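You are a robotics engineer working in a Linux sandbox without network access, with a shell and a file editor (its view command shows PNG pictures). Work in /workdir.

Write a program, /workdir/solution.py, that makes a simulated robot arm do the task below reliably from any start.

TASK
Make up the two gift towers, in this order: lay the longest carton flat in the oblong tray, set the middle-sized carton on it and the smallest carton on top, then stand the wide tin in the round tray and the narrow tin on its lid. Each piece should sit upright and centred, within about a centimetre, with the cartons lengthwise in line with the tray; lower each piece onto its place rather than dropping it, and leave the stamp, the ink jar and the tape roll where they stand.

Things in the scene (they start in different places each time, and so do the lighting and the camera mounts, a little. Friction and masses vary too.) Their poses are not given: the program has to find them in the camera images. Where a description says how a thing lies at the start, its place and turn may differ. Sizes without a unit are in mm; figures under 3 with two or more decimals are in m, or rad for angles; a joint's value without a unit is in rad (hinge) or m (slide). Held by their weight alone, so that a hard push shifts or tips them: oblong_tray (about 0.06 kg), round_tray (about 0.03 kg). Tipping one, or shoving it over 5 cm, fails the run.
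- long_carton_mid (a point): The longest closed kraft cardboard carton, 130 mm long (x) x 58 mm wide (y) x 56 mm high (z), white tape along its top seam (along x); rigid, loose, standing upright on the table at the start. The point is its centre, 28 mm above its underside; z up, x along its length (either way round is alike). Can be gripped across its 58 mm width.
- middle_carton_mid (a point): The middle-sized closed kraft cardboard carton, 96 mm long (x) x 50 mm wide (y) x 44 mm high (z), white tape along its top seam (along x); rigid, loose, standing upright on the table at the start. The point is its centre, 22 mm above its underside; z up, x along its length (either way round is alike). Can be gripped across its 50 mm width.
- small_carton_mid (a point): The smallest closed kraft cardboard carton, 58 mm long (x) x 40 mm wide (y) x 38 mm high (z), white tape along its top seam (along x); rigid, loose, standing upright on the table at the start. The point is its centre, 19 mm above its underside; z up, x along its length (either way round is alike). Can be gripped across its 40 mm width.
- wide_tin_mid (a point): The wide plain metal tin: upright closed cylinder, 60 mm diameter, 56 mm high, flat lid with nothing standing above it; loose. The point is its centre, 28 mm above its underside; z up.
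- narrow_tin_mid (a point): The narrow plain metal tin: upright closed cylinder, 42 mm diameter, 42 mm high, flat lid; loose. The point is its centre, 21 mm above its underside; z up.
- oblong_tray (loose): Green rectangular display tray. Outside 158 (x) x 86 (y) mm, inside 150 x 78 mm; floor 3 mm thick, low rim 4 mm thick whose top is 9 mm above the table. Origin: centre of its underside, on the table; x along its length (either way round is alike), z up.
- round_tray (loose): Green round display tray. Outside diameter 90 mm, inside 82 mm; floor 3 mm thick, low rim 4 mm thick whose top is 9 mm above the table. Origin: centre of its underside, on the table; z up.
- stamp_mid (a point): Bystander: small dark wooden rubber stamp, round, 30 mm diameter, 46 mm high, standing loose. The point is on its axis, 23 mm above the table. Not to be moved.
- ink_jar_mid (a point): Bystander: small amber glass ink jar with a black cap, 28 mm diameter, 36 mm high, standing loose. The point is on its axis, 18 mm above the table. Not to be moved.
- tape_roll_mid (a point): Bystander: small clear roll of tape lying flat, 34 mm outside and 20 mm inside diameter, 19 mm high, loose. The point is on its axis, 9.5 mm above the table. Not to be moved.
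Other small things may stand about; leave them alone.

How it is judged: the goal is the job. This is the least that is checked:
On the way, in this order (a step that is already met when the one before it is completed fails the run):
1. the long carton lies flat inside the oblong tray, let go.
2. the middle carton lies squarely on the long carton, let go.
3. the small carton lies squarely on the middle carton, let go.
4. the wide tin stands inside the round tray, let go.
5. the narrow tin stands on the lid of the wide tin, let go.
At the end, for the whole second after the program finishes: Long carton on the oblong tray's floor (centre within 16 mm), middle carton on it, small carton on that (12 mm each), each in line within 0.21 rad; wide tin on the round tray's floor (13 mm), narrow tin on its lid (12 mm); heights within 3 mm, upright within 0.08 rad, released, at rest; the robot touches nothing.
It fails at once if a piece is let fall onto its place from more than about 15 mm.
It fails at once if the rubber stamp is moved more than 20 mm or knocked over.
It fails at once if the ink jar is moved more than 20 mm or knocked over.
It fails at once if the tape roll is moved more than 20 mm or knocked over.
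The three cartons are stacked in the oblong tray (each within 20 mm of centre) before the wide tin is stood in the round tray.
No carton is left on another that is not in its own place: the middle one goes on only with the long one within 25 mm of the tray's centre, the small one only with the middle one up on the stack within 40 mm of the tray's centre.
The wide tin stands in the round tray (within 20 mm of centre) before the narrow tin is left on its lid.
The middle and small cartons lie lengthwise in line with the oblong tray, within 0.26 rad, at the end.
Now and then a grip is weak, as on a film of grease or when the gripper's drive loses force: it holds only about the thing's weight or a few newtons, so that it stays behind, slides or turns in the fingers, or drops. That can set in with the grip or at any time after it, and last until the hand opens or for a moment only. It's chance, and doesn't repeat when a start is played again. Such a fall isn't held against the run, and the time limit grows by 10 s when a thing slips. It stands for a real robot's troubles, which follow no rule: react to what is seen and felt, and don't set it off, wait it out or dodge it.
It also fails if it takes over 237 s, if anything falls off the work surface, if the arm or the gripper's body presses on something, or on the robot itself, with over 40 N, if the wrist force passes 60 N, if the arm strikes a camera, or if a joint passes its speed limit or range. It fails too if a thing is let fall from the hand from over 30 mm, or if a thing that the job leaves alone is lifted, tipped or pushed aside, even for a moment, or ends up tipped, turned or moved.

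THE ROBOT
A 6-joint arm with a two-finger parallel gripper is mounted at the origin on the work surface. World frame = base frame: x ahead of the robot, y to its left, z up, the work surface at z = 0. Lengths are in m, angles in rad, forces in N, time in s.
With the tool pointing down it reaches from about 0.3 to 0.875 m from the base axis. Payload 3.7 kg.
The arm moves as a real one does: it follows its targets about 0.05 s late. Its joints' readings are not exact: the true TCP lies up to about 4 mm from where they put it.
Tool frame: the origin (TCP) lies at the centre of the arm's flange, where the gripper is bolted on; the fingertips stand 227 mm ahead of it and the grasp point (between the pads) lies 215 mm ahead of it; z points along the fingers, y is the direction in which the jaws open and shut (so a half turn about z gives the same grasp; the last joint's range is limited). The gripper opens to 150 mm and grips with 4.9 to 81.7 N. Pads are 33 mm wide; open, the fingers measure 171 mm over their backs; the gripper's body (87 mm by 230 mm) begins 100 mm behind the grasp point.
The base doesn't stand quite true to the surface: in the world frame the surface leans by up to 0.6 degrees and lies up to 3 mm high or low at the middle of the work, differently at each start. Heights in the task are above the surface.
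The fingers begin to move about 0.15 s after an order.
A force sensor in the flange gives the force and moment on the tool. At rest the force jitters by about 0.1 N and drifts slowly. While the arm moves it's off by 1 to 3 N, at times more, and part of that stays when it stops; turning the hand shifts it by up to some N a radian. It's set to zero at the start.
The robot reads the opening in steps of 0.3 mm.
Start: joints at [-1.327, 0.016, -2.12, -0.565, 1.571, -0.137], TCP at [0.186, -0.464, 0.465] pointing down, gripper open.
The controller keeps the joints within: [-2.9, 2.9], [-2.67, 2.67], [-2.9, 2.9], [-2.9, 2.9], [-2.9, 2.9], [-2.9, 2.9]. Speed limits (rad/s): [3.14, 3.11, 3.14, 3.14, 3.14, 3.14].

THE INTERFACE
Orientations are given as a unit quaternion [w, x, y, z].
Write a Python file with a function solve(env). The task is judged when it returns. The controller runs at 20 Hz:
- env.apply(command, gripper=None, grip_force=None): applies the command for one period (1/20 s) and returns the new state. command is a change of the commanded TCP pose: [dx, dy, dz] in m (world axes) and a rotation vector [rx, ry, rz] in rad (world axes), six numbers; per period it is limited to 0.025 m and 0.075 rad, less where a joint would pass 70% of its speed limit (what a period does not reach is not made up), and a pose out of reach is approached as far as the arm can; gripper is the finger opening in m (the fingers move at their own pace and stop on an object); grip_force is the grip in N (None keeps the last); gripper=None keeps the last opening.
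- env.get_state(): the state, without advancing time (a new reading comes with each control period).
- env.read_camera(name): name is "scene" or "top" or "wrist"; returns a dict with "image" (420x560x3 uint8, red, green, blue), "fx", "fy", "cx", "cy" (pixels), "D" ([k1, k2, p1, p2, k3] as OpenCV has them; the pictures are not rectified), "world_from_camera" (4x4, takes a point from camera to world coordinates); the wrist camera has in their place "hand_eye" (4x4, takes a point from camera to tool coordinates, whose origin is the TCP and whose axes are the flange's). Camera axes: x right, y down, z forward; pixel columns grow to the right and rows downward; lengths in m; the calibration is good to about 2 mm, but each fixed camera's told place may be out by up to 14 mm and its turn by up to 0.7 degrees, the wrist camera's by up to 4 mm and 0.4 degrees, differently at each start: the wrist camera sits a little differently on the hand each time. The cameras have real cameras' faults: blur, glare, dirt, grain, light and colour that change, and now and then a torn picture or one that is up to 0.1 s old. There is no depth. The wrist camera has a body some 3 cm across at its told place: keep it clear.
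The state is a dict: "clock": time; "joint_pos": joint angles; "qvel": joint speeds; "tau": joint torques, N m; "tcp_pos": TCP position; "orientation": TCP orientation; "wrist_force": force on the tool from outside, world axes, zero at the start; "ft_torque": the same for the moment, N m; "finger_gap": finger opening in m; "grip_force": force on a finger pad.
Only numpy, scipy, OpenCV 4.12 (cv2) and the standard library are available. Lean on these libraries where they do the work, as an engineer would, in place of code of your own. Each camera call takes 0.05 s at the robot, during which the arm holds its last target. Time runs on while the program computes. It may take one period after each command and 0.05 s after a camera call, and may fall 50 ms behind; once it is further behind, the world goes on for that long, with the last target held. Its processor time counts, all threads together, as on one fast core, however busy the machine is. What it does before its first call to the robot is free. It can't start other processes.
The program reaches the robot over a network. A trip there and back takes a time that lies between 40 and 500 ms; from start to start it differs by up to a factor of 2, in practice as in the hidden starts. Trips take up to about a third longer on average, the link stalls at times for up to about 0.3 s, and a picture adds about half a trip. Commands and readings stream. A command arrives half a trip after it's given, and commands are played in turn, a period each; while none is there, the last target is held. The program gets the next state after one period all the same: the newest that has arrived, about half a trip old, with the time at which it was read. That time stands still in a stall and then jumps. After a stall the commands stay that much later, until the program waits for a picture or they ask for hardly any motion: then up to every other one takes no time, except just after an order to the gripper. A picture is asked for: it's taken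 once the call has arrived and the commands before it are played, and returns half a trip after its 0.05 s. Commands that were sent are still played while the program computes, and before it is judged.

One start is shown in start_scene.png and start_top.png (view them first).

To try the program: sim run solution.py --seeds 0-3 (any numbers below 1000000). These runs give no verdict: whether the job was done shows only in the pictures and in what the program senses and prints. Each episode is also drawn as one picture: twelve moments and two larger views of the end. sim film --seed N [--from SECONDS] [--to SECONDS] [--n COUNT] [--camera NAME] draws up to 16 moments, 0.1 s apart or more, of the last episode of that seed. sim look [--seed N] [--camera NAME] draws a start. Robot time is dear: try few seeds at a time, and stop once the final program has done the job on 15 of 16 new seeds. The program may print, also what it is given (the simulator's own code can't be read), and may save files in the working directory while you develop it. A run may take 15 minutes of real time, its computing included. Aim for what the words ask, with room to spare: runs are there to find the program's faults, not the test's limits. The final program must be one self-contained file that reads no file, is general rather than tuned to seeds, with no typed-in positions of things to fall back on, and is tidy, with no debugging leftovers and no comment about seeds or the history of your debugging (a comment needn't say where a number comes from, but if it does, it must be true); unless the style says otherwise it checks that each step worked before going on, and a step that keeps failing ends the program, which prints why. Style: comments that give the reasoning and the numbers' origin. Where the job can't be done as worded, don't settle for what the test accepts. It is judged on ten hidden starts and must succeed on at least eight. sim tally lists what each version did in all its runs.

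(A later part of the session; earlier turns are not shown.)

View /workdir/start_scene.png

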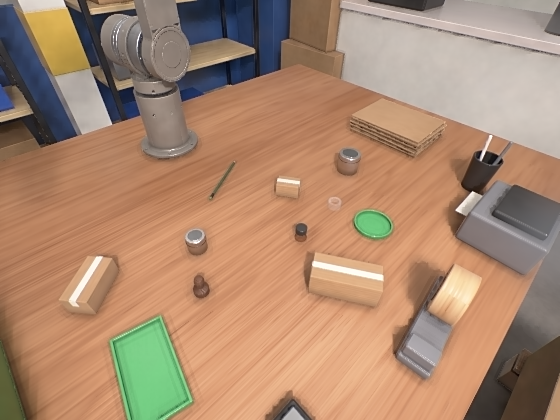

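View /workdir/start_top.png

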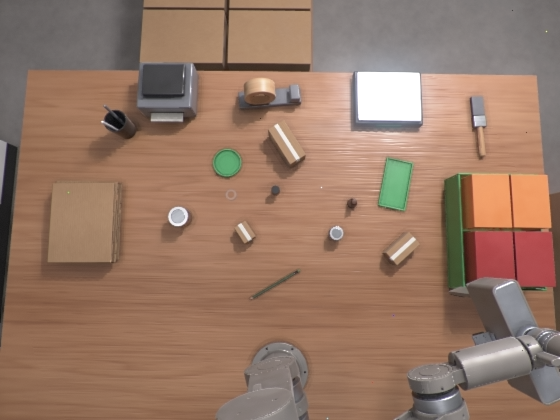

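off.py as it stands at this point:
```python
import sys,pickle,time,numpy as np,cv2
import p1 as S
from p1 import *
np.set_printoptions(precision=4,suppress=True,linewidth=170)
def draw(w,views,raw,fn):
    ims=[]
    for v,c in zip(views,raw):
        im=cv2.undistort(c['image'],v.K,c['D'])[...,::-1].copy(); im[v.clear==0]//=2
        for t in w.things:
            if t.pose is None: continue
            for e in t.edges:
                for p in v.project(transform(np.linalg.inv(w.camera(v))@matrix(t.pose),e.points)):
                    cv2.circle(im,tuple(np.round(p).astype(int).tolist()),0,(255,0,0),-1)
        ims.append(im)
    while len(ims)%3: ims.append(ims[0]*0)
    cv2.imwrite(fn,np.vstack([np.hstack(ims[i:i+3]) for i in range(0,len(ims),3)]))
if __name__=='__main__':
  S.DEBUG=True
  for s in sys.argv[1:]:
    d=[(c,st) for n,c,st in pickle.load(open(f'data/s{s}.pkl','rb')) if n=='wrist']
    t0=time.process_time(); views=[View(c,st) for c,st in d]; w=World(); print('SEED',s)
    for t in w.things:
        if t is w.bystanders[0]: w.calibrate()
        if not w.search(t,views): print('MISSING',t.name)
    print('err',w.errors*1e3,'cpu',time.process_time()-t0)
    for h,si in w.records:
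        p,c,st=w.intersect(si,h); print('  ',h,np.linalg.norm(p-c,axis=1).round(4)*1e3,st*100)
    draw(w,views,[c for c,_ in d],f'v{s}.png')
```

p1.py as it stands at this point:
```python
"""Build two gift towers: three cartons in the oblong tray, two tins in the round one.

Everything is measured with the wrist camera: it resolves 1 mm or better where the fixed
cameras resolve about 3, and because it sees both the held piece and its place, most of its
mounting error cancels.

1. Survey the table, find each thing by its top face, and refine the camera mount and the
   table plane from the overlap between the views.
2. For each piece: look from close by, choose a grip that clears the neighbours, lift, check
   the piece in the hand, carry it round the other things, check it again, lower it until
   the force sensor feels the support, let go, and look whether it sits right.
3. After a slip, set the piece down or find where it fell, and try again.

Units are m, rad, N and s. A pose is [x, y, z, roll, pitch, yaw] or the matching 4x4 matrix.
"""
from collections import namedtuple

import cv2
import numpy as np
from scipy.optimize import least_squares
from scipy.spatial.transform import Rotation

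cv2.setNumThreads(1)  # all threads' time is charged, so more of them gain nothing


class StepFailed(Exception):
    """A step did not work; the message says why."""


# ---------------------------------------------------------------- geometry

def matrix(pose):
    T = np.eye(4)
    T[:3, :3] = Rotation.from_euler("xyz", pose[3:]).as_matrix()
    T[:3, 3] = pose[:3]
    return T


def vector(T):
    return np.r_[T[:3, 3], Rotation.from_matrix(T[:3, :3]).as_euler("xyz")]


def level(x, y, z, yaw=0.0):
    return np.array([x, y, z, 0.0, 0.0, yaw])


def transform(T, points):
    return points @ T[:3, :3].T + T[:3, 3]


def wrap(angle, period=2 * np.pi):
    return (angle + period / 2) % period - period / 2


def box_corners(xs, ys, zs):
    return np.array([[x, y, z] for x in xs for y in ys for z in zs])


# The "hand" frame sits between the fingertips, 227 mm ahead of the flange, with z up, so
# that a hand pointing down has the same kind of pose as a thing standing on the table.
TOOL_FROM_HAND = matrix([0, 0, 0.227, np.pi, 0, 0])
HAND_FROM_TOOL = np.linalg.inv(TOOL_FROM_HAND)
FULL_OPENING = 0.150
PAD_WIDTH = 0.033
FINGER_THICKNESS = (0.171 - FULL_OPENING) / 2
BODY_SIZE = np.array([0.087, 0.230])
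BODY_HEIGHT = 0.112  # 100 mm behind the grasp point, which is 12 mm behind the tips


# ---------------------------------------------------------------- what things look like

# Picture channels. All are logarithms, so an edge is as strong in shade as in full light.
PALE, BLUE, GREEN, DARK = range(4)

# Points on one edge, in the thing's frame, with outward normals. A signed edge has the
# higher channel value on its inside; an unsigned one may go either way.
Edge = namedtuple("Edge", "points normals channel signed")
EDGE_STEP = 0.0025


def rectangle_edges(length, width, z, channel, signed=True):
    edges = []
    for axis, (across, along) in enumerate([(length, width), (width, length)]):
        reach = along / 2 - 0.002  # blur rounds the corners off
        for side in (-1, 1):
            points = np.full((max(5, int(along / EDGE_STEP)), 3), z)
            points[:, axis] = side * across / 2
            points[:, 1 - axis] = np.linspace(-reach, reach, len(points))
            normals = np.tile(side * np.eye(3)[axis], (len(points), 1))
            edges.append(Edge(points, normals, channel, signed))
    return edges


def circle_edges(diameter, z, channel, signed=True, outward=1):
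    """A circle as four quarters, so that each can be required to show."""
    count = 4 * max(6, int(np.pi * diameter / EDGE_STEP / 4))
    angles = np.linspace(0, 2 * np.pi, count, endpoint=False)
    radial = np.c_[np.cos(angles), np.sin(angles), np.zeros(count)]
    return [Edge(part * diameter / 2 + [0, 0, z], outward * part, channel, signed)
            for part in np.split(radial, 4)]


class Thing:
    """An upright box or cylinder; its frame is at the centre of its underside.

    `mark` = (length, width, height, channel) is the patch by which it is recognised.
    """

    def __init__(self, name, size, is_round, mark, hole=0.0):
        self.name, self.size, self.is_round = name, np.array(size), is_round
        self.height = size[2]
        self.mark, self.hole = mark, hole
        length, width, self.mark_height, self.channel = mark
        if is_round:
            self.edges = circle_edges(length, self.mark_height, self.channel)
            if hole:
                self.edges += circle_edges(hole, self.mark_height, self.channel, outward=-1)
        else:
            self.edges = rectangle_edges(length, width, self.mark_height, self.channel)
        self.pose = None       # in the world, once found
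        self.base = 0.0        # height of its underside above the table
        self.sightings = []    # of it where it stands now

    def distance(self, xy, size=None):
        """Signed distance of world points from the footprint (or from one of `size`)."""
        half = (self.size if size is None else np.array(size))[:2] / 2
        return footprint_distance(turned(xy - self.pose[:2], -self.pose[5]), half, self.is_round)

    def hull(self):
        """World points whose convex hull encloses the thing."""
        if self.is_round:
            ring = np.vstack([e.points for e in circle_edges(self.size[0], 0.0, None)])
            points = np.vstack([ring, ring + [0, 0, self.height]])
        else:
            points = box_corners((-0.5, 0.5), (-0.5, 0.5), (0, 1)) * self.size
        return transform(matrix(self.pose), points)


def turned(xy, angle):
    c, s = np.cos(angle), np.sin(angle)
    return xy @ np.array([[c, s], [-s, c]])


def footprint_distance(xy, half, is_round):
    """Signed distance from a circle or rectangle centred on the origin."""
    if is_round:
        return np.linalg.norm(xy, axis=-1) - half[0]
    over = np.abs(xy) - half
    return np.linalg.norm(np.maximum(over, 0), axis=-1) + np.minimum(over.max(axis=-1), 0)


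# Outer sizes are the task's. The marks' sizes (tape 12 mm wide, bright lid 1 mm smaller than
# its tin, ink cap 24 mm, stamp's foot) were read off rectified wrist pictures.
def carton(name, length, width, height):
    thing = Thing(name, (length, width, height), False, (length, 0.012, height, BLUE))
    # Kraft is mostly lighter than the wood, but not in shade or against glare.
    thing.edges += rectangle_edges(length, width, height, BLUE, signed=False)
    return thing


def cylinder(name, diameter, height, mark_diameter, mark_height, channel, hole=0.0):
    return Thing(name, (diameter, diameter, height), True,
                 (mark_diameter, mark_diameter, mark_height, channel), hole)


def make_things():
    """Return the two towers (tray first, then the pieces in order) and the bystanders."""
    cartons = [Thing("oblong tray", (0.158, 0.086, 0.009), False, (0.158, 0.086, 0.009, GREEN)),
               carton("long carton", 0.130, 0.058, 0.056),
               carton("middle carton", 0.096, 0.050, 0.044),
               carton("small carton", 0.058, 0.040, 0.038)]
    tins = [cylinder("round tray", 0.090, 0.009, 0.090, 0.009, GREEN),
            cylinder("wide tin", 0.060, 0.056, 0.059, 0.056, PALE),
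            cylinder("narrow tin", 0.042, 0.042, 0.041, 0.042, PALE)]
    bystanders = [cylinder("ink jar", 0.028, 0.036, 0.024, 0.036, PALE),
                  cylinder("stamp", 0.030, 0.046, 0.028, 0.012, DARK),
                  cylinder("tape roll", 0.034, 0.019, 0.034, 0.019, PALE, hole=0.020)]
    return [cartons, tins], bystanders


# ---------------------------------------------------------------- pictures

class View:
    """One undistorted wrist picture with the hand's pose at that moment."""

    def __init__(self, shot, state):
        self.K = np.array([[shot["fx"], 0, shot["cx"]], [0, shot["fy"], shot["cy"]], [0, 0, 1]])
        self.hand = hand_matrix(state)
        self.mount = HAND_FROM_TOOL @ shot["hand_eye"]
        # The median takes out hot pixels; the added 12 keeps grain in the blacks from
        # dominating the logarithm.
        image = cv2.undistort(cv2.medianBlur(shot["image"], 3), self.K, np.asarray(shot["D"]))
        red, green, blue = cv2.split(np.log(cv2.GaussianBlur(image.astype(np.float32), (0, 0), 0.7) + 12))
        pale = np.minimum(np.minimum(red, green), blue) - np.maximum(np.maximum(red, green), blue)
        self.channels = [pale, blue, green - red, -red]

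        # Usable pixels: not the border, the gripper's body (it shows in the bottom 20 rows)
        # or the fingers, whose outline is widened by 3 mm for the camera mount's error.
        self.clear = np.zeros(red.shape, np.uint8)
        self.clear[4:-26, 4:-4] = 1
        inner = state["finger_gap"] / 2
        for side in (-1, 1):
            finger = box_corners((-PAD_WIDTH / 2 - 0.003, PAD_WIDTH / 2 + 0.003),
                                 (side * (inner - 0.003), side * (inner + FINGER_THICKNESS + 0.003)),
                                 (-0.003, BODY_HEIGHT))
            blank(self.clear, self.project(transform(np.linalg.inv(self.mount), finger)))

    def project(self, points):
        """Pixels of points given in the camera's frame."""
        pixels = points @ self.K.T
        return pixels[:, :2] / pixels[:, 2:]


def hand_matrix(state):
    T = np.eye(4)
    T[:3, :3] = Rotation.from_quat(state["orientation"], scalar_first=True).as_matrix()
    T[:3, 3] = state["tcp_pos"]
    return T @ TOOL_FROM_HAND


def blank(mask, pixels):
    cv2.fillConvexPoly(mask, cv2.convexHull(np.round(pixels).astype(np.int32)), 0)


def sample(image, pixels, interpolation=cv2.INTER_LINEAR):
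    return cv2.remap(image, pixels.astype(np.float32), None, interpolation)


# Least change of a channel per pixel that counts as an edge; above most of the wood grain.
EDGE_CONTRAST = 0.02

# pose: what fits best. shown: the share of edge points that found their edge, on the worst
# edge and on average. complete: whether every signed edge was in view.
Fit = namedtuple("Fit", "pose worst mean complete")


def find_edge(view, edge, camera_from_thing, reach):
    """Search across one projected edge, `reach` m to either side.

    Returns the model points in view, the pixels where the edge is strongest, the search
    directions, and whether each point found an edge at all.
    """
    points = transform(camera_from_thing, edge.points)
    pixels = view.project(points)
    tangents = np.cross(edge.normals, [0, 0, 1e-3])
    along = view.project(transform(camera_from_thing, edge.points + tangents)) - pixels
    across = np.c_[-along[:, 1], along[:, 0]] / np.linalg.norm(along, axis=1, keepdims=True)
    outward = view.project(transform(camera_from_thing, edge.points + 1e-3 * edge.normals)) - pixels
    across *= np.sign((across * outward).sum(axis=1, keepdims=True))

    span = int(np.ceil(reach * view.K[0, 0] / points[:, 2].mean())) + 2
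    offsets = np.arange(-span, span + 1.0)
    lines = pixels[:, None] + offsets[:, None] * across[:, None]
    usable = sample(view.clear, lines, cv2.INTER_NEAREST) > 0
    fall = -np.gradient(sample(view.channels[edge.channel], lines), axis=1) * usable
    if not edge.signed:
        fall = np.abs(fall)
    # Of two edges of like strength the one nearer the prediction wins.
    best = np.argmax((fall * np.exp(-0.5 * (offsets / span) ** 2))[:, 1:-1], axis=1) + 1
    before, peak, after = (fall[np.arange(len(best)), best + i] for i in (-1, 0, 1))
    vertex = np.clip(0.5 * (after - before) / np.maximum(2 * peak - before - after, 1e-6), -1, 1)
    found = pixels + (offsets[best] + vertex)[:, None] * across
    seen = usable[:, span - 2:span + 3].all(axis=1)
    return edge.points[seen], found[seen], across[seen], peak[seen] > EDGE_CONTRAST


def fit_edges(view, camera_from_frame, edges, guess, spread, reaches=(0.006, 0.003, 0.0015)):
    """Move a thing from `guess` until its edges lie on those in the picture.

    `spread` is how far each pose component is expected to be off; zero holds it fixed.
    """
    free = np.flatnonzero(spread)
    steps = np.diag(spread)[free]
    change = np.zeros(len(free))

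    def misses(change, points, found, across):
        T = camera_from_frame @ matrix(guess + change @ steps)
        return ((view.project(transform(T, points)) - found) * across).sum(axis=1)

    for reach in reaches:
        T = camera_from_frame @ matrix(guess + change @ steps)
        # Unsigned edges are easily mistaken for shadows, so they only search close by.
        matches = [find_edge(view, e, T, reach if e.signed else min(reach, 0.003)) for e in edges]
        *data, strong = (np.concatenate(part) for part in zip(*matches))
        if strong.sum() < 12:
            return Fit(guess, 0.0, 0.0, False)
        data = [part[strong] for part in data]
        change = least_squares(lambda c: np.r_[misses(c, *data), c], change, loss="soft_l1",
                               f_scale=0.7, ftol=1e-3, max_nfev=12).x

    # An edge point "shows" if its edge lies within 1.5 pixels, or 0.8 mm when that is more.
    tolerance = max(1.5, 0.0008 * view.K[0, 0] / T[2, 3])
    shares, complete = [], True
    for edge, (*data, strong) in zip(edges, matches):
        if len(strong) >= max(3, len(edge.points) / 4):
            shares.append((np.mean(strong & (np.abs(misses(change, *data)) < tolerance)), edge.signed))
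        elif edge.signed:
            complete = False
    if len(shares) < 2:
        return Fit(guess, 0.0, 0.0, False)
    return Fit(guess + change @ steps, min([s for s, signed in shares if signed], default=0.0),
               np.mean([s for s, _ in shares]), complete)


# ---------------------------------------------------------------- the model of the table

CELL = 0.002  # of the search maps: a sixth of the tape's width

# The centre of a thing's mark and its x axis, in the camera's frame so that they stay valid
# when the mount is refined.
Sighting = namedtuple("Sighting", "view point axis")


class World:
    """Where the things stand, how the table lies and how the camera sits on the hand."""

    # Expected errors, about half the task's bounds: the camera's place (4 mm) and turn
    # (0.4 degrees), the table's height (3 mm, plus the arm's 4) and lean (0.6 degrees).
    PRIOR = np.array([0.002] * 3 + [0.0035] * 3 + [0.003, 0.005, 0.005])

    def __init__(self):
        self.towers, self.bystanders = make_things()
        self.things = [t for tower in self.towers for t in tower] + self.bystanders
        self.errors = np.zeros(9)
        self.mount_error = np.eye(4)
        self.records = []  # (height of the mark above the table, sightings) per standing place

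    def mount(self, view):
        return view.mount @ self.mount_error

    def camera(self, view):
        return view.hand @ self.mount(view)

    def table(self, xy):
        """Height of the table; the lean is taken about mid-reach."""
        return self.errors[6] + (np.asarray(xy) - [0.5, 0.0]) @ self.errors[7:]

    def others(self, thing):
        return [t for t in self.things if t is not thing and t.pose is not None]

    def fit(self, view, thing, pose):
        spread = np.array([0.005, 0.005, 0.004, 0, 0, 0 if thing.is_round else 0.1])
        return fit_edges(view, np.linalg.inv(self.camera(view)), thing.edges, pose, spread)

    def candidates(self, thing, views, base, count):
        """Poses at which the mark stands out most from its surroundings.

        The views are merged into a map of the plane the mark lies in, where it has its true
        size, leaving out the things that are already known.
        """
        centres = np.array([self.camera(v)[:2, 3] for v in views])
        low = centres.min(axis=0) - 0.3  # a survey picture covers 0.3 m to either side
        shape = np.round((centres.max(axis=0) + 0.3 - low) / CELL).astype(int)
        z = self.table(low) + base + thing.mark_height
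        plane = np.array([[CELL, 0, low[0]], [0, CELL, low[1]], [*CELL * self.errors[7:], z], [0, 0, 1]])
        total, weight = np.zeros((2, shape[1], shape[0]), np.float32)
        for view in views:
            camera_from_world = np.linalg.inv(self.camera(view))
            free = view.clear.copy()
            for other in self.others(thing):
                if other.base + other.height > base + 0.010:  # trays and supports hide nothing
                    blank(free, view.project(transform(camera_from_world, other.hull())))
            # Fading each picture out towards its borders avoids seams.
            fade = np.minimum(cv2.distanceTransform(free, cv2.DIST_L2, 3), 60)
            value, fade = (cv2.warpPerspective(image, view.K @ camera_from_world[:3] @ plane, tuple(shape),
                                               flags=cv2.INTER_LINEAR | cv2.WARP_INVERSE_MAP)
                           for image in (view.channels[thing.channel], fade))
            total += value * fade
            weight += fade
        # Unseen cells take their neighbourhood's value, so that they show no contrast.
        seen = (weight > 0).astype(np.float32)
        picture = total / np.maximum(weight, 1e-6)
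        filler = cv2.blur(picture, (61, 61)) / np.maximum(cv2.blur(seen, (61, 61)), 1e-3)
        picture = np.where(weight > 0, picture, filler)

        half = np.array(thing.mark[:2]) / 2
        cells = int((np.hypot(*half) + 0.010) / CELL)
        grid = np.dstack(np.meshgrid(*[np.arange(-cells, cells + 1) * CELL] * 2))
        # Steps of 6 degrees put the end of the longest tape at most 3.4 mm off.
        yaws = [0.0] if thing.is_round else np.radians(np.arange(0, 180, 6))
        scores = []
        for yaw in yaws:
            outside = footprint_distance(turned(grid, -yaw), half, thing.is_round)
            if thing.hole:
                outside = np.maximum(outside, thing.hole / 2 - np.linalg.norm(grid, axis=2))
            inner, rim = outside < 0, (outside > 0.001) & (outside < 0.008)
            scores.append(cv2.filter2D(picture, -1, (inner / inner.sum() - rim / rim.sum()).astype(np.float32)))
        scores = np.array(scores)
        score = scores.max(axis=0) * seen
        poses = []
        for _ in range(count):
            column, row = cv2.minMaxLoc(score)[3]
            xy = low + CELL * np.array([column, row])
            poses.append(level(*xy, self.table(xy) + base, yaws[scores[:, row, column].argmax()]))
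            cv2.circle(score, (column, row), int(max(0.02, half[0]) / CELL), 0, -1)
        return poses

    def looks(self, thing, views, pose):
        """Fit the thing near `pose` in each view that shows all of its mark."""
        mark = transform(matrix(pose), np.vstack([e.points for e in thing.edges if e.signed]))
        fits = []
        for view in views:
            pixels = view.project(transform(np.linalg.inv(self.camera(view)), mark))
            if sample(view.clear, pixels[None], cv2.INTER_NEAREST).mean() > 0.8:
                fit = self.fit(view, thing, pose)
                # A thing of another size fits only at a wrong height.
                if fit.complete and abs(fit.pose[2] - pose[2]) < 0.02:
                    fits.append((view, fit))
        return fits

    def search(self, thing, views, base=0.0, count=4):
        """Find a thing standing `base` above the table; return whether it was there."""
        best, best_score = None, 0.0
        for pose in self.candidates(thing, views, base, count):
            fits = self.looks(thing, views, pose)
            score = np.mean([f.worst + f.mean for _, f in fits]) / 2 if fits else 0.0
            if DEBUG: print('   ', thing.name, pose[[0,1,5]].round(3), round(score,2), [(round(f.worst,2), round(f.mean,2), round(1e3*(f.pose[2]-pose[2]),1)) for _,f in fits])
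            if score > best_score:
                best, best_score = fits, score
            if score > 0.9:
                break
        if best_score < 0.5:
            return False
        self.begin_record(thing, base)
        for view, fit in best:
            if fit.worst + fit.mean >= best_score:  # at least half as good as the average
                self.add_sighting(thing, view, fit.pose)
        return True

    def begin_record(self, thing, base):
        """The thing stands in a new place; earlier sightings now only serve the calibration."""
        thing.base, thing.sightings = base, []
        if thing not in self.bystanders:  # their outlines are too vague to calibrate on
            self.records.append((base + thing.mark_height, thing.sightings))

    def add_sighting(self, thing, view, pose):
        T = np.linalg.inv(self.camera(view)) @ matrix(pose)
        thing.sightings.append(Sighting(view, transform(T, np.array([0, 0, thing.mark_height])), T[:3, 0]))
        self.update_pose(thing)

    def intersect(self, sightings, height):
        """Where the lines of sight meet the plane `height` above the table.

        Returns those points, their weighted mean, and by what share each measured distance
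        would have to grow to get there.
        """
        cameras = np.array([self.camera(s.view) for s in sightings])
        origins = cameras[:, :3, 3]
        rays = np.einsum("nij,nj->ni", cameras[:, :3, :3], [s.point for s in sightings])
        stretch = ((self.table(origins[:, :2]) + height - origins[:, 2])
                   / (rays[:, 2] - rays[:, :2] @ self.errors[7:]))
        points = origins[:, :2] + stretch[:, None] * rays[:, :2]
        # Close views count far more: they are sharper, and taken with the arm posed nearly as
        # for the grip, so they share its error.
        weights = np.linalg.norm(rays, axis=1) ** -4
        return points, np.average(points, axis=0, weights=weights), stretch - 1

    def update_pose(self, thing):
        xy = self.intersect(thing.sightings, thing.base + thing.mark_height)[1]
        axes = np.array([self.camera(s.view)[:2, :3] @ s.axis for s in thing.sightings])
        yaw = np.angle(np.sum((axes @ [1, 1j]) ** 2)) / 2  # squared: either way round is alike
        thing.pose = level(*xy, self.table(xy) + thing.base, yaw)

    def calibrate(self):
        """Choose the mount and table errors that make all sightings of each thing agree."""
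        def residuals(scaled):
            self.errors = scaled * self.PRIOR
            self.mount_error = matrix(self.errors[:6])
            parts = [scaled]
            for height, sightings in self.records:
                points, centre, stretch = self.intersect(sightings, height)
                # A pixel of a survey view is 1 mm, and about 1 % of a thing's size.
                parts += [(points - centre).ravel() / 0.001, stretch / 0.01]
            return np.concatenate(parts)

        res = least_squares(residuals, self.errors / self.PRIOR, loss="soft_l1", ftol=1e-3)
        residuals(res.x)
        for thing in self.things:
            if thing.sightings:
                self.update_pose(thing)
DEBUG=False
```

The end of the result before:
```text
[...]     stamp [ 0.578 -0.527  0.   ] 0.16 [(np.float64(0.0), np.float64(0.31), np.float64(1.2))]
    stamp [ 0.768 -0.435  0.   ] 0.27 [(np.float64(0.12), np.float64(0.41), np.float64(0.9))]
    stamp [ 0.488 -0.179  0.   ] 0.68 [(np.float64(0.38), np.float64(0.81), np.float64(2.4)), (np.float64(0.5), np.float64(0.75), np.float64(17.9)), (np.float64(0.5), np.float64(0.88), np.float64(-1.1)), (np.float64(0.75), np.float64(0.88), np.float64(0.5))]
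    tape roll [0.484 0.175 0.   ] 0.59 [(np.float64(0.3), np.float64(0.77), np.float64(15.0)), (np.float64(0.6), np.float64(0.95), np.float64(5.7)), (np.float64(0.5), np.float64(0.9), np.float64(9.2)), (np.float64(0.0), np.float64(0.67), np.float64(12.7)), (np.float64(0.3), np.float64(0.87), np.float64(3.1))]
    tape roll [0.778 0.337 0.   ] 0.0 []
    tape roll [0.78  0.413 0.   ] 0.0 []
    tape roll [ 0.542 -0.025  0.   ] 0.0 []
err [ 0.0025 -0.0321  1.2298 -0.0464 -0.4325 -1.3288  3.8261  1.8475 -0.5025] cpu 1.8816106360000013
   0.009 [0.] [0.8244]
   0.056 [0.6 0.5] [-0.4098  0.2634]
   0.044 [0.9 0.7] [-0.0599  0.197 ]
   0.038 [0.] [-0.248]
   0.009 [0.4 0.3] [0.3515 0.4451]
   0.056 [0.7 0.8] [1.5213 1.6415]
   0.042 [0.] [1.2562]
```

```bash
cd /workdir; python3 - <<'E'
s=open('p1.py').read()
a=s.index("        half = np.array(thing.mark[:2]) / 2\n"); b=s.index("        scores = np.array(scores)")
s=s[:a]+'''        # Only the direction of a clear slope counts, not its strength, so that a faint but
        # whole outline beats one strong edge of some clutter.
        picture = cv2.GaussianBlur(picture, (0, 0), 0.8)
        slope = np.dstack(np.gradient(picture)[::-1])
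        slope /= np.linalg.norm(slope, axis=2, keepdims=True) + EDGE_CONTRAST
        points, normals = thing.outline()
        cells = int(np.linalg.norm(points, axis=1).max() / CELL) + 1
        # Steps of 5 degrees put the end of the longest tape at most 3 mm off.
        yaws = [0.0] if thing.is_round else np.radians(np.arange(0, 180, 5))
        scores = []
        for yaw in yaws:
            kernel = np.zeros((2 * cells + 1, 2 * cells + 1, 2), np.float32)
            columns, rows = (np.round(turned(points[:, :2], yaw) / CELL).astype(int) + cells).T
            np.add.at(kernel, (rows, columns), -turned(normals[:, :2], yaw) / len(points))
            scores.append(sum(cv2.filter2D(slope[..., i], -1, kernel[..., i]) for i in range(2)))
'''+s[b:]
s=s.replace("int(max(0.02, half[0]) / CELL)","int(max(0.02, thing.size[0] / 2) / CELL)")
s=s.replace("            cv2.circle(score,","            if DEBUG: print('      sc',score[row,column])\n            cv2.circle(score,")
s=s.replace("        mark = transform(matrix(pose), np.vstack([e.points for e in thing.edges if e.signed]))","        mark = transform(matrix(pose), thing.outline()[0])")
s=s.replace('''    def hull(self):''','''    def outline(self):
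        """Points and normals round the mark, in the thing's frame."""
        signed = [e for e in self.edges if e.signed]
        return np.vstack([e.points for e in signed]), np.vstack([e.normals for e in signed])

    def hull(self):''')
s=s.replace('''may go either way.
Edge = namedtuple("Edge", "points normals channel signed")''','''may go either way. A vital edge has
# to show for the thing to be recognised.
Edge = namedtuple("Edge", "points normals channel signed vital")''')
s=s.replace("edges.append(Edge(points, normals, channel, signed))","""# The ends of a tape are short, and blurred by the flaps that run down the carton.
            edges.append(Edge(points, normals, channel, signed, signed and along > 0.02))""")
s=s.replace("def circle_edges(diameter, z, channel, signed=True, outward=1)","def circle_edges(diameter, z, channel, outward=1)")
s=s.replace("outward * part, channel, signed)","outward * part, channel, True, outward > 0)")
s=s.replace("tolerance)), edge.signed))","tolerance)), edge.vital))").replace("[s for s, signed in shares if signed]","[s for s, vital in shares if vital]")
s=s.replace("0.056, 0.059,","0.056, 0.060,").replace("0.042, 0.041,","0.042, 0.042,").replace("0.036, 0.024,","0.036, 0.025,")
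s=s.replace("[(round(f.worst,2), round(f.mean,2), round(1e3*(f.pose[2]-pose[2]),1)) for _,f in fits]","['%.2f %.2f %.0f'%(f.worst,f.mean,1e3*(f.pose[2]-pose[2])) for _,f in fits]")
s=s.replace("            if DEBUG: print('      sc',score[row,column])\n","            if DEBUG: print('%.2f'%score[row,column],end=' ')\n")
s=s.replace("        for pose in self.candidates(thing, views, base, count):\n","        for pose in self.candidates(thing, views, base, count):\n            if DEBUG and best is None: print()\n")
s=s.replace("            if DEBUG: print('   ', thing.name","            if DEBUG and (score>.2 or best is None): print('   ', thing.name")
open('p1.py','w').write(s)
E
sed -i '/for h,si in w.records/,+1d' off.py
python3 off.py 0 1 2 5 9 11 13 14
```

```text
SEED 0
0.90 0.38 0.34 0.32 
    oblong tray [0.594 0.147 2.793] 1.0 ['1.00 1.00 11', '1.00 1.00 13']
0.68 0.60 0.55 0.55 
    long carton [ 0.474 -0.147  0.611] 0.84 ['1.00 0.88 5', '1.00 0.98 4', '1.00 0.85 3', '0.38 0.61 4']
    long carton [ 0.374 -0.013  1.571] 0.67 ['0.98 0.36 8']
0.63 0.56 0.54 0.52 
    middle carton [0.41  0.241 1.833] 0.96 ['1.00 0.88 8', '1.00 0.97 12']
0.77 0.54 0.52 0.52 
    small carton [ 0.336 -0.249  1.309] 1.0 ['1.00 1.00 7']
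0.92 0.40 0.39 0.26 
    round tray [ 0.688 -0.123  0.   ] 1.0 ['1.00 1.00 6', '1.00 1.00 8']
0.87 0.38 0.38 0.36 
    wide tin [0.576 0.015 0.   ] 1.0 ['1.00 1.00 5', '1.00 1.00 7']
0.88 0.52 0.40 0.37 
    narrow tin [ 0.712 -0.023  0.   ] 1.0 ['1.00 1.00 3']
0.90 0.59 0.48 0.47 
    ink jar [ 0.509 -0.033  0.   ] 1.0 ['1.00 1.00 6', '1.00 1.00 3', '1.00 1.00 6']
0.78 0.68 0.65 0.64 
    stamp [0.479 0.303 0.   ] 0.0 []

    stamp [ 0.521 -0.057  0.   ] 0.31 ['0.20 0.34 -17', '0.25 0.38 -4', '0.25 0.44 0']
    stamp [0.425 0.183 0.   ] 0.25 ['0.12 0.34 3', '0.00 0.47 3', '0.12 0.38 1', '0.12 0.41 5']
MISSING stamp
0.83 0.35 0.31 0.27 
    tape roll [ 0.527 -0.217  0.   ] 0.59 ['0.00 0.86 14', '0.00 0.70 19', '1.00 1.00 4']
    tape roll [0.611 0.459 0.   ] 0.31 ['0.20 0.41 -1']
    tape roll [0.591 0.457 0.   ] 0.36 ['0.25 0.46 -5']
err [ 0.5437 -0.8999  1.2512  2.759   0.5543  0.0518  3.7683 -1.797   3.2322] cpu 2.9072695819999996
SEED 1
0.90 0.38 0.36 0.36 
    oblong tray [ 0.516 -0.323  0.349] 1.0 ['1.00 1.00 5']
0.90 0.83 0.76 0.63 
    long carton [ 0.49  -0.173  2.705] 0.94 ['1.00 1.00 2', '1.00 0.76 8']
0.89 0.87 0.84 0.60 
    middle carton [0.526 0.081 2.531] 0.93 ['1.00 0.91 2', '1.00 0.69 6', '1.00 0.96 -1', '1.00 0.86 2']
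0.88 0.83 0.78 0.77 
    small carton [ 0.514 -0.007  2.705] 0.93 ['1.00 0.82 13', '1.00 0.97 -0', '1.00 0.78 3']
0.93 0.45 0.43 0.37 
    round tray [0.576 0.233 0.   ] 1.0 ['1.00 1.00 5', '1.00 1.00 3']
0.89 0.54 0.36 0.29 
    wide tin [0.704 0.007 0.   ] 0.93 ['1.00 1.00 3', '0.78 0.94 5']
0.88 0.53 0.46 0.45 
    narrow tin [0.484 0.351 0.   ] 0.88 ['0.69 0.92 4', '0.92 0.98 2']
    narrow tin [ 0.578 -0.055  0.   ] 0.25 ['0.15 0.35 2']
0.89 0.65 0.64 0.63 
    ink jar [ 0.639 -0.093  0.   ] 0.88 ['0.86 0.96 18', '0.86 0.96 9', '0.71 0.93 10']
    ink jar [0.771 0.327 0.   ] 0.22 ['0.00 0.44 0']
    ink jar [0.771 0.407 0.   ] 0.23 ['0.00 0.45 1']
0.77 0.66 0.65 0.64 
    stamp [ 0.585 -0.065  0.   ] 0.32 ['0.25 0.38 -10', '0.25 0.47 1', '0.25 0.66 11', '0.00 0.34 0']
    stamp [ 0.661 -0.111  0.   ] 0.39 ['0.38 0.56 2', '0.12 0.50 3']
MISSING stamp
0.79 0.42 0.28 0.28 
    tape roll [0.473 0.169 0.   ] 0.59 ['0.70 0.96 11', '0.30 0.86 14', '0.00 0.79 -0', '0.30 0.81 6']
err [ 1.8565 -1.0026  0.9694  2.2163  3.7097 -2.1774  1.1568  0.1947  1.7665] cpu 3.225057089
SEED 2
0.88 0.36 0.36 0.36 
    oblong tray [0.558 0.345 2.88 ] 1.0 ['1.00 1.00 7']
0.88 0.85 0.79 0.66 
    long carton [ 0.768 -0.369  1.571] 0.0 []

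    long carton [ 0.586 -0.079  0.349] 1.0 ['1.00 1.00 1', '1.00 1.00 -3']
0.89 0.88 0.83 0.76 
    middle carton [ 0.316 -0.367  0.   ] 0.84 ['1.00 0.68 4']
0.88 0.84 0.78 0.78 
    small carton [0.502 0.099 2.967] 0.97 ['1.00 1.00 -4', '1.00 0.98 4', '1.00 0.89 8', '1.00 1.00 -2', '1.00 0.82 4']
0.92 0.46 0.44 0.35 
    round tray [ 0.684 -0.221  0.   ] 1.0 ['1.00 1.00 4', '1.00 1.00 -1']
0.88 0.55 0.53 0.38 
    wide tin [0.458 0.021 0.   ] 0.98 ['1.00 1.00 1', '0.94 0.99 -2']
0.74 0.59 0.52 0.52 
    narrow tin [0.444 0.263 0.   ] 0.6 ['0.38 0.81 3']
0.88 0.62 0.61 0.54 
    ink jar [0.468 0.17  0.   ] 0.82 ['1.00 1.00 6', '0.57 0.89 6', '0.57 0.89 11']
    ink jar [ 0.804 -0.226  0.   ] 0.34 ['0.29 0.39 -1']
0.77 0.76 0.70 0.69 
    stamp [0.462 0.144 0.   ] 0.36 ['0.38 0.50 1', '0.25 0.47 -0', '0.12 0.47 -1', '0.38 0.45 0', '0.12 0.50 -0']
    stamp [ 0.532 -0.222  0.   ] 0.3 ['0.12 0.41 0', '0.25 0.44 -1']
MISSING stamp
0.72 0.37 0.32 0.29 
    tape roll [0.542 0.002 0.   ] 0.72 ['0.60 0.93 14', '0.90 0.97 12', '0.20 0.73 3']
    tape roll [ 0.532 -0.214  0.   ] 0.31 ['0.30 0.33 -16']
err [-0.3397 -1.3962 -0.0597  2.1443 -0.3074 -6.0067  0.0259 -1.3326  2.4999] cpu 3.130444046000001
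SEED 5
0.90 0.37 0.35 0.35 
    oblong tray [ 0.635 -0.151  2.967] 1.0 ['1.00 1.00 6', '1.00 1.00 4']
0.88 0.77 0.68 0.66 
    long carton [0.609 0.049 0.96 ] 0.94 ['0.98 0.74 13', '1.00 1.00 3', '1.00 0.94 0']
0.91 0.89 0.75 0.66 
    middle carton [0.773 0.363 1.571] 0.0 []

    middle carton [ 0.447 -0.019  0.524] 0.92 ['1.00 1.00 1', '1.00 0.67 2']
0.90 0.84 0.84 0.73 
    small carton [ 0.439 -0.281  2.094] 1.0 ['1.00 0.99 -1']
0.93 0.47 0.46 0.35 
    round tray [0.675 0.173 0.   ] 1.0 ['1.00 1.00 3', '1.00 1.00 6']
0.90 0.45 0.35 0.34 
    wide tin [0.471 0.203 0.   ] 0.85 ['1.00 1.00 2', '0.39 0.72 1', '1.00 1.00 -1']
    wide tin [0.531 0.395 0.   ] 0.31 ['0.22 0.40 -7']
    wide tin [0.469 0.437 0.   ] 0.31 ['0.22 0.39 3']
0.89 0.52 0.51 0.37 
    narrow tin [0.523 0.393 0.   ] 1.0 ['1.00 1.00 4']
0.89 0.68 0.56 0.49 
    ink jar [ 0.543 -0.083  0.   ] 0.96 ['1.00 1.00 3', '0.71 0.93 7', '1.00 1.00 4', '1.00 1.00 3', '1.00 1.00 5']
0.78 0.68 0.67 0.67 
    stamp [0.537 0.155 0.   ] 0.32 ['0.38 0.47 -4', '0.12 0.44 -3', '0.00 0.34 -1', '0.25 0.62 8', '0.25 0.34 0']
    stamp [ 0.807 -0.239  0.   ] 0.21 ['0.12 0.30 -1']
MISSING stamp
0.79 0.33 0.31 0.30 
    tape roll [0.515 0.051 0.   ] 0.54 ['0.40 0.93 10', '0.10 0.70 18', '0.20 0.88 11', '0.30 0.80 6']
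    tape roll [0.461 0.485 0.   ] 0.33 ['0.20 0.46 6']
err [-0.1457  1.1592  0.6885 -0.1302  0.6937 -3.6012  0.1734  0.6131  1.2714] cpu 3.0758679960000013
SEED 9
0.90 0.38 0.35 0.35 
    oblong tray [ 0.518 -0.261  0.175] 1.0 ['1.00 1.00 7', '1.00 1.00 7']
0.87 0.68 0.63 0.57 
    long carton [ 0.476 -0.039  2.269] 0.94 ['1.00 0.88 3', '1.00 0.86 0']
0.92 0.77 0.60 0.58 
    middle carton [ 0.35  -0.317  2.88 ] 0.94 ['1.00 0.89 8']
0.89 0.69 0.68 0.62 
    small carton [0.52  0.109 2.967] 0.97 ['1.00 1.00 4', '1.00 0.85 3', '1.00 0.90 10', '1.00 1.00 -0', '1.00 0.93 5']
0.93 0.51 0.50 0.32 
    round tray [0.552 0.337 0.   ] 1.0 ['1.00 1.00 5', '1.00 1.00 3']
0.87 0.49 0.33 0.32 
    wide tin [ 0.704 -0.033  0.   ] 0.93 ['0.83 0.96 5', '0.94 0.99 1']
0.87 0.51 0.49 0.44 
    narrow tin [0.434 0.273 0.   ] 1.0 ['1.00 1.00 -0']
0.85 0.67 0.60 0.51 
    ink jar [ 0.561 -0.     0.   ] 0.97 ['0.86 0.96 6', '1.00 1.00 4', '1.00 1.00 13']
0.74 0.71 0.69 0.66 
    stamp [ 0.511 -0.17   0.   ] 0.0 []

    stamp [0.777 0.446 0.   ] 0.0 []

    stamp [ 0.567 -0.024  0.   ] 0.24 ['0.12 0.47 1', '0.00 0.50 0', '0.12 0.38 -3', '0.00 0.34 -1']
MISSING stamp
0.73 0.31 0.30 0.28 
    tape roll [0.475 0.22  0.   ] 0.57 ['0.00 0.70 2', '1.00 1.00 7', '0.40 0.88 11', '0.00 0.57 8']
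    tape roll [ 0.509 -0.172  0.   ] 0.24 ['0.20 0.28 -18']
err [-0.4071 -0.1936  0.6678 -0.0809 -2.0065 -3.3316  1.8029  0.1282 -0.8265] cpu 3.1279364459999996
SEED 11
0.93 0.35 0.35 0.34 
    oblong tray [0.487 0.323 2.793] 1.0 ['1.00 1.00 2', '1.00 1.00 0']
0.90 0.85 0.69 0.62 
    long carton [ 0.771 -0.369  1.571] 0.0 []

    long carton [ 0.769 -0.305  1.571] 0.0 []

    long carton [0.319 0.371 0.524] 0.0 []

    long carton [ 0.365 -0.291  1.571] 0.59 ['0.69 0.49 8']
0.89 0.86 0.85 0.72 
    middle carton [ 0.775 -0.391  1.571] 0.0 []

    middle carton [0.305 0.369 0.524] 0.0 []

    middle carton [ 0.773 -0.313  1.571] 0.0 []

    middle carton [0.765 0.359 1.571] 0.0 []
MISSING middle carton
0.88 0.85 0.83 0.82 
    small carton [0.521 0.181 2.531] 0.96 ['1.00 0.99 2', '1.00 0.77 12', '1.00 0.99 -1', '1.00 0.94 0']
0.93 0.48 0.47 0.34 
    round tray [ 0.513 -0.173  0.   ] 1.0 ['1.00 1.00 -2', '1.00 1.00 2', '1.00 1.00 -3', '1.00 1.00 -1']
0.89 0.49 0.48 0.45 
    wide tin [ 0.451 -0.063  0.   ] 0.97 ['1.00 1.00 -1', '0.89 0.97 -4']
0.90 0.62 0.50 0.48 
    narrow tin [0.549 0.011 0.   ] 0.98 ['0.92 0.98 -2', '1.00 1.00 -3']
0.91 0.64 0.64 0.61 
    ink jar [0.485 0.008 0.   ] 0.98 ['1.00 1.00 11', '1.00 1.00 1', '0.86 0.96 3', '1.00 1.00 6']
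0.82 0.74 0.72 0.64 
    stamp [ 0.383 -0.202  0.   ] 0.38 ['0.38 0.47 13', '0.12 0.56 15']
    stamp [0.509 0.02  0.   ] 0.32 ['0.12 0.59 -0', '0.00 0.28 -0', '0.12 0.56 2', '0.12 0.53 0', '0.25 0.56 -0']
MISSING stamp
0.78 0.51 0.40 0.34 
    tape roll [0.383 0.134 0.   ] 0.52 ['0.20 0.86 10', '0.20 0.81 -6']
err [-1.0615 -2.3055 -0.661   3.2627 -1.8821 -6.8074 -1.2872 -0.7614  0.3713] cpu 3.1917615019999985
SEED 13
0.92 0.37 0.37 0.36 
    oblong tray [ 0.706 -0.133  2.967] 1.0 ['1.00 1.00 8', '1.00 1.00 8']
0.90 0.81 0.78 0.77 
    long carton [ 0.434 -0.195  1.134] 0.94 ['1.00 0.99 4', '1.00 0.83 3', '1.00 0.85 4']
0.91 0.90 0.79 0.73 
    middle carton [0.77  0.363 1.571] 0.0 []

    middle carton [0.392 0.285 2.967] 1.0 ['1.00 1.00 4']
0.88 0.79 0.79 0.75 
    small carton [0.49  0.191 0.436] 0.95 ['1.00 0.84 14', '1.00 0.88 14', '1.00 0.90 11', '1.00 0.94 2']
0.91 0.45 0.44 0.38 
    round tray [0.612 0.329 0.   ] 1.0 ['1.00 1.00 6']
0.90 0.48 0.44 0.36 
    wide tin [0.668 0.075 0.   ] 1.0 ['1.00 1.00 7', '1.00 1.00 3']
0.90 0.56 0.55 0.49 
    narrow tin [ 0.504 -0.299  0.   ] 0.98 ['1.00 1.00 5', '0.92 0.98 2']
0.90 0.66 0.65 0.64 
    ink jar [0.551 0.14  0.   ] 0.96 ['1.00 1.00 6', '1.00 1.00 6', '0.71 0.93 13', '1.00 1.00 3', '1.00 1.00 8']
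0.79 0.70 0.67 0.66 
    stamp [0.777 0.306 0.   ] 0.0 []

    stamp [0.553 0.114 0.   ] 0.38 ['0.50 0.56 6', '0.00 0.53 1', '0.00 0.34 -8', '0.38 0.53 5', '0.38 0.56 -16']
    stamp [0.423 0.244 0.   ] 0.3 ['0.25 0.34 -0', '0.25 0.38 -11']
MISSING stamp
0.78 0.41 0.34 0.33 
    tape roll [0.513 0.004 0.   ] 0.72 ['1.00 1.00 9', '0.50 0.89 11', '0.20 0.73 1']
    tape roll [ 0.619 -0.086  0.   ] 0.27 ['0.30 0.34 -19', '0.20 0.25 -10']
    tape roll [0.501 0.484 0.   ] 0.22 ['0.10 0.33 -0']
    tape roll [0.479 0.464 0.   ] 0.27 ['0.20 0.33 3']
err [-1.0009 -0.4132  0.6879 -0.2272 -2.7455 -4.9574  3.1857  0.3412  2.7364] cpu 3.2308716580000016
SEED 14
0.91 0.35 0.35 0.34 
    oblong tray [ 0.616 -0.229  0.262] 1.0 ['1.00 1.00 10']
0.89 0.82 0.74 0.72 
    long carton [0.572 0.193 1.484] 0.98 ['1.00 0.93 3', '1.00 0.99 6']
0.90 0.88 0.80 0.76 
    middle carton [ 0.43  -0.087  1.745] 0.82 ['1.00 1.00 5', '1.00 0.99 6', '0.45 0.46 15']
0.89 0.80 0.79 0.76 
    small carton [0.414 0.261 1.222] 1.0 ['1.00 1.00 4']
0.93 0.48 0.46 0.37 
    round tray [0.576 0.345 0.   ] 1.0 ['1.00 1.00 7', '1.00 1.00 7']
0.90 0.47 0.40 0.34 
    wide tin [ 0.674 -0.095  0.   ] 1.0 ['1.00 1.00 5', '1.00 1.00 5']
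0.87 0.49 0.46 0.40 
    narrow tin [ 0.456 -0.379  0.   ] 0.94 ['0.92 0.96 1']
0.89 0.67 0.65 0.62 
    ink jar [ 0.49  -0.181  0.   ] 0.88 ['0.86 0.93 5', '0.86 0.96 7', '0.57 0.82 12', '1.00 1.00 9']
    ink jar [0.768 0.323 0.   ] 0.22 ['0.00 0.44 1']
    ink jar [0.768 0.407 0.   ] 0.23 ['0.00 0.45 1']
    ink jar [ 0.77  -0.437  0.   ] 0.24 ['0.00 0.47 1']
0.78 0.70 0.69 0.68 
    stamp [0.776 0.307 0.   ] 0.38 ['0.33 0.43 -2']
    stamp [ 0.466 -0.171  0.   ] 0.35 ['0.25 0.50 -3', '0.25 0.50 5', '0.12 0.44 -5', '0.25 0.47 -19']
    stamp [ 0.538 -0.021  0.   ] 0.35 ['0.38 0.53 2', '0.00 0.50 15']
    stamp [ 0.806 -0.229  0.   ] 0.22 ['0.12 0.32 -2']
MISSING stamp
0.74 0.34 0.30 0.28 
    tape roll [0.486 0.171 0.   ] 0.57 ['0.30 0.77 15', '0.50 0.92 6', '0.50 0.90 10', '0.00 0.68 13', '0.30 0.87 3']
    tape roll [ 0.8   -0.153  0.   ] 0.23 ['0.14 0.33 -1']
    tape roll [ 0.698 -0.325  0.   ] 0.28 ['0.20 0.35 -0']
err [ 1.7374  0.0028  1.5131  0.7956  1.9222 -1.0869  2.7059  0.6602  2.0184] cpu 3.164677073
```

```bash
cd /workdir; cat > st.py <<'E'
import pickle,cv2,numpy as np
from p1 import *
rows=[]
for s,xy in [(0,(.479,.303)),(1,(.585,-.06)),(2,(.532,-.222)),(5,(.537,.155)),(9,(.511,-.17)),(11,(.383,-.202)),(13,(.623,-.087)),(14,(.538,-.021))]:
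    d=[(c,st) for n,c,st in pickle.load(open(f'data/s{s}.pkl','rb')) if n=='wrist']
    w=World();tot=0;wt=0
    for c,st in d[:6]:
        v=View(c,st);M=v.K@np.linalg.inv(w.camera(v))[:3]@np.array([[.0005,0,xy[0]-.05],[0,.0005,xy[1]-.05],[0,0,.012],[0,0,1]])
        f=np.minimum(cv2.distanceTransform(v.clear,cv2.DIST_L2,3),60)
        a,f=[cv2.warpPerspective(i,M,(200,200),flags=cv2.WARP_INVERSE_MAP|1) for i in (c['image'].astype(np.float32),f)]
        tot=tot+a*f[...,None];wt=wt+f[...,None]
    a=tot/(wt+1e-6);l=np.log(a+12);r,g,b=cv2.split(l)
    print(s,a[90:110,90:110].mean((0,1)).round(),np.median(a,(0,1)).round())
    G=lambda x,k:np.dstack([np.clip(128+k*(x-np.median(x)),0,255)]*3)
    col=[a[...,::-1].copy(),G(-r,150),G(b-g,600),G(b-r,500),G(2*b+0*r-3*g,150)]
    for i in col: cv2.circle(i,(100,100),30,(0,255,0),1)
    rows.append(np.vstack(col))
cv2.imwrite('m0.png',np.hstack(rows))
E
python3 st.py
```

View /workdir/m0.png

View /workdir/v5.png

```text
0 [126.  96.  84.] [255. 210. 157.]
1 [62. 48. 44.] [148. 103.  80.]
2 [82. 64. 57.] [156. 110.  80.]
5 [56. 35. 24.] [144. 100.  71.]
9 [75. 59. 54.] [152. 113.  87.]
11 [58. 39. 28.] [186. 130.  90.]
13 [84. 57. 43.] [154. 114.  82.]
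14 [81. 60. 50.] [164. 115.  84.]
[ WARN:0@0.590] global loadsave.cpp:1063 imwrite_ Unsupported depth image for selected encoder is fallbacked to CV_8U.
```

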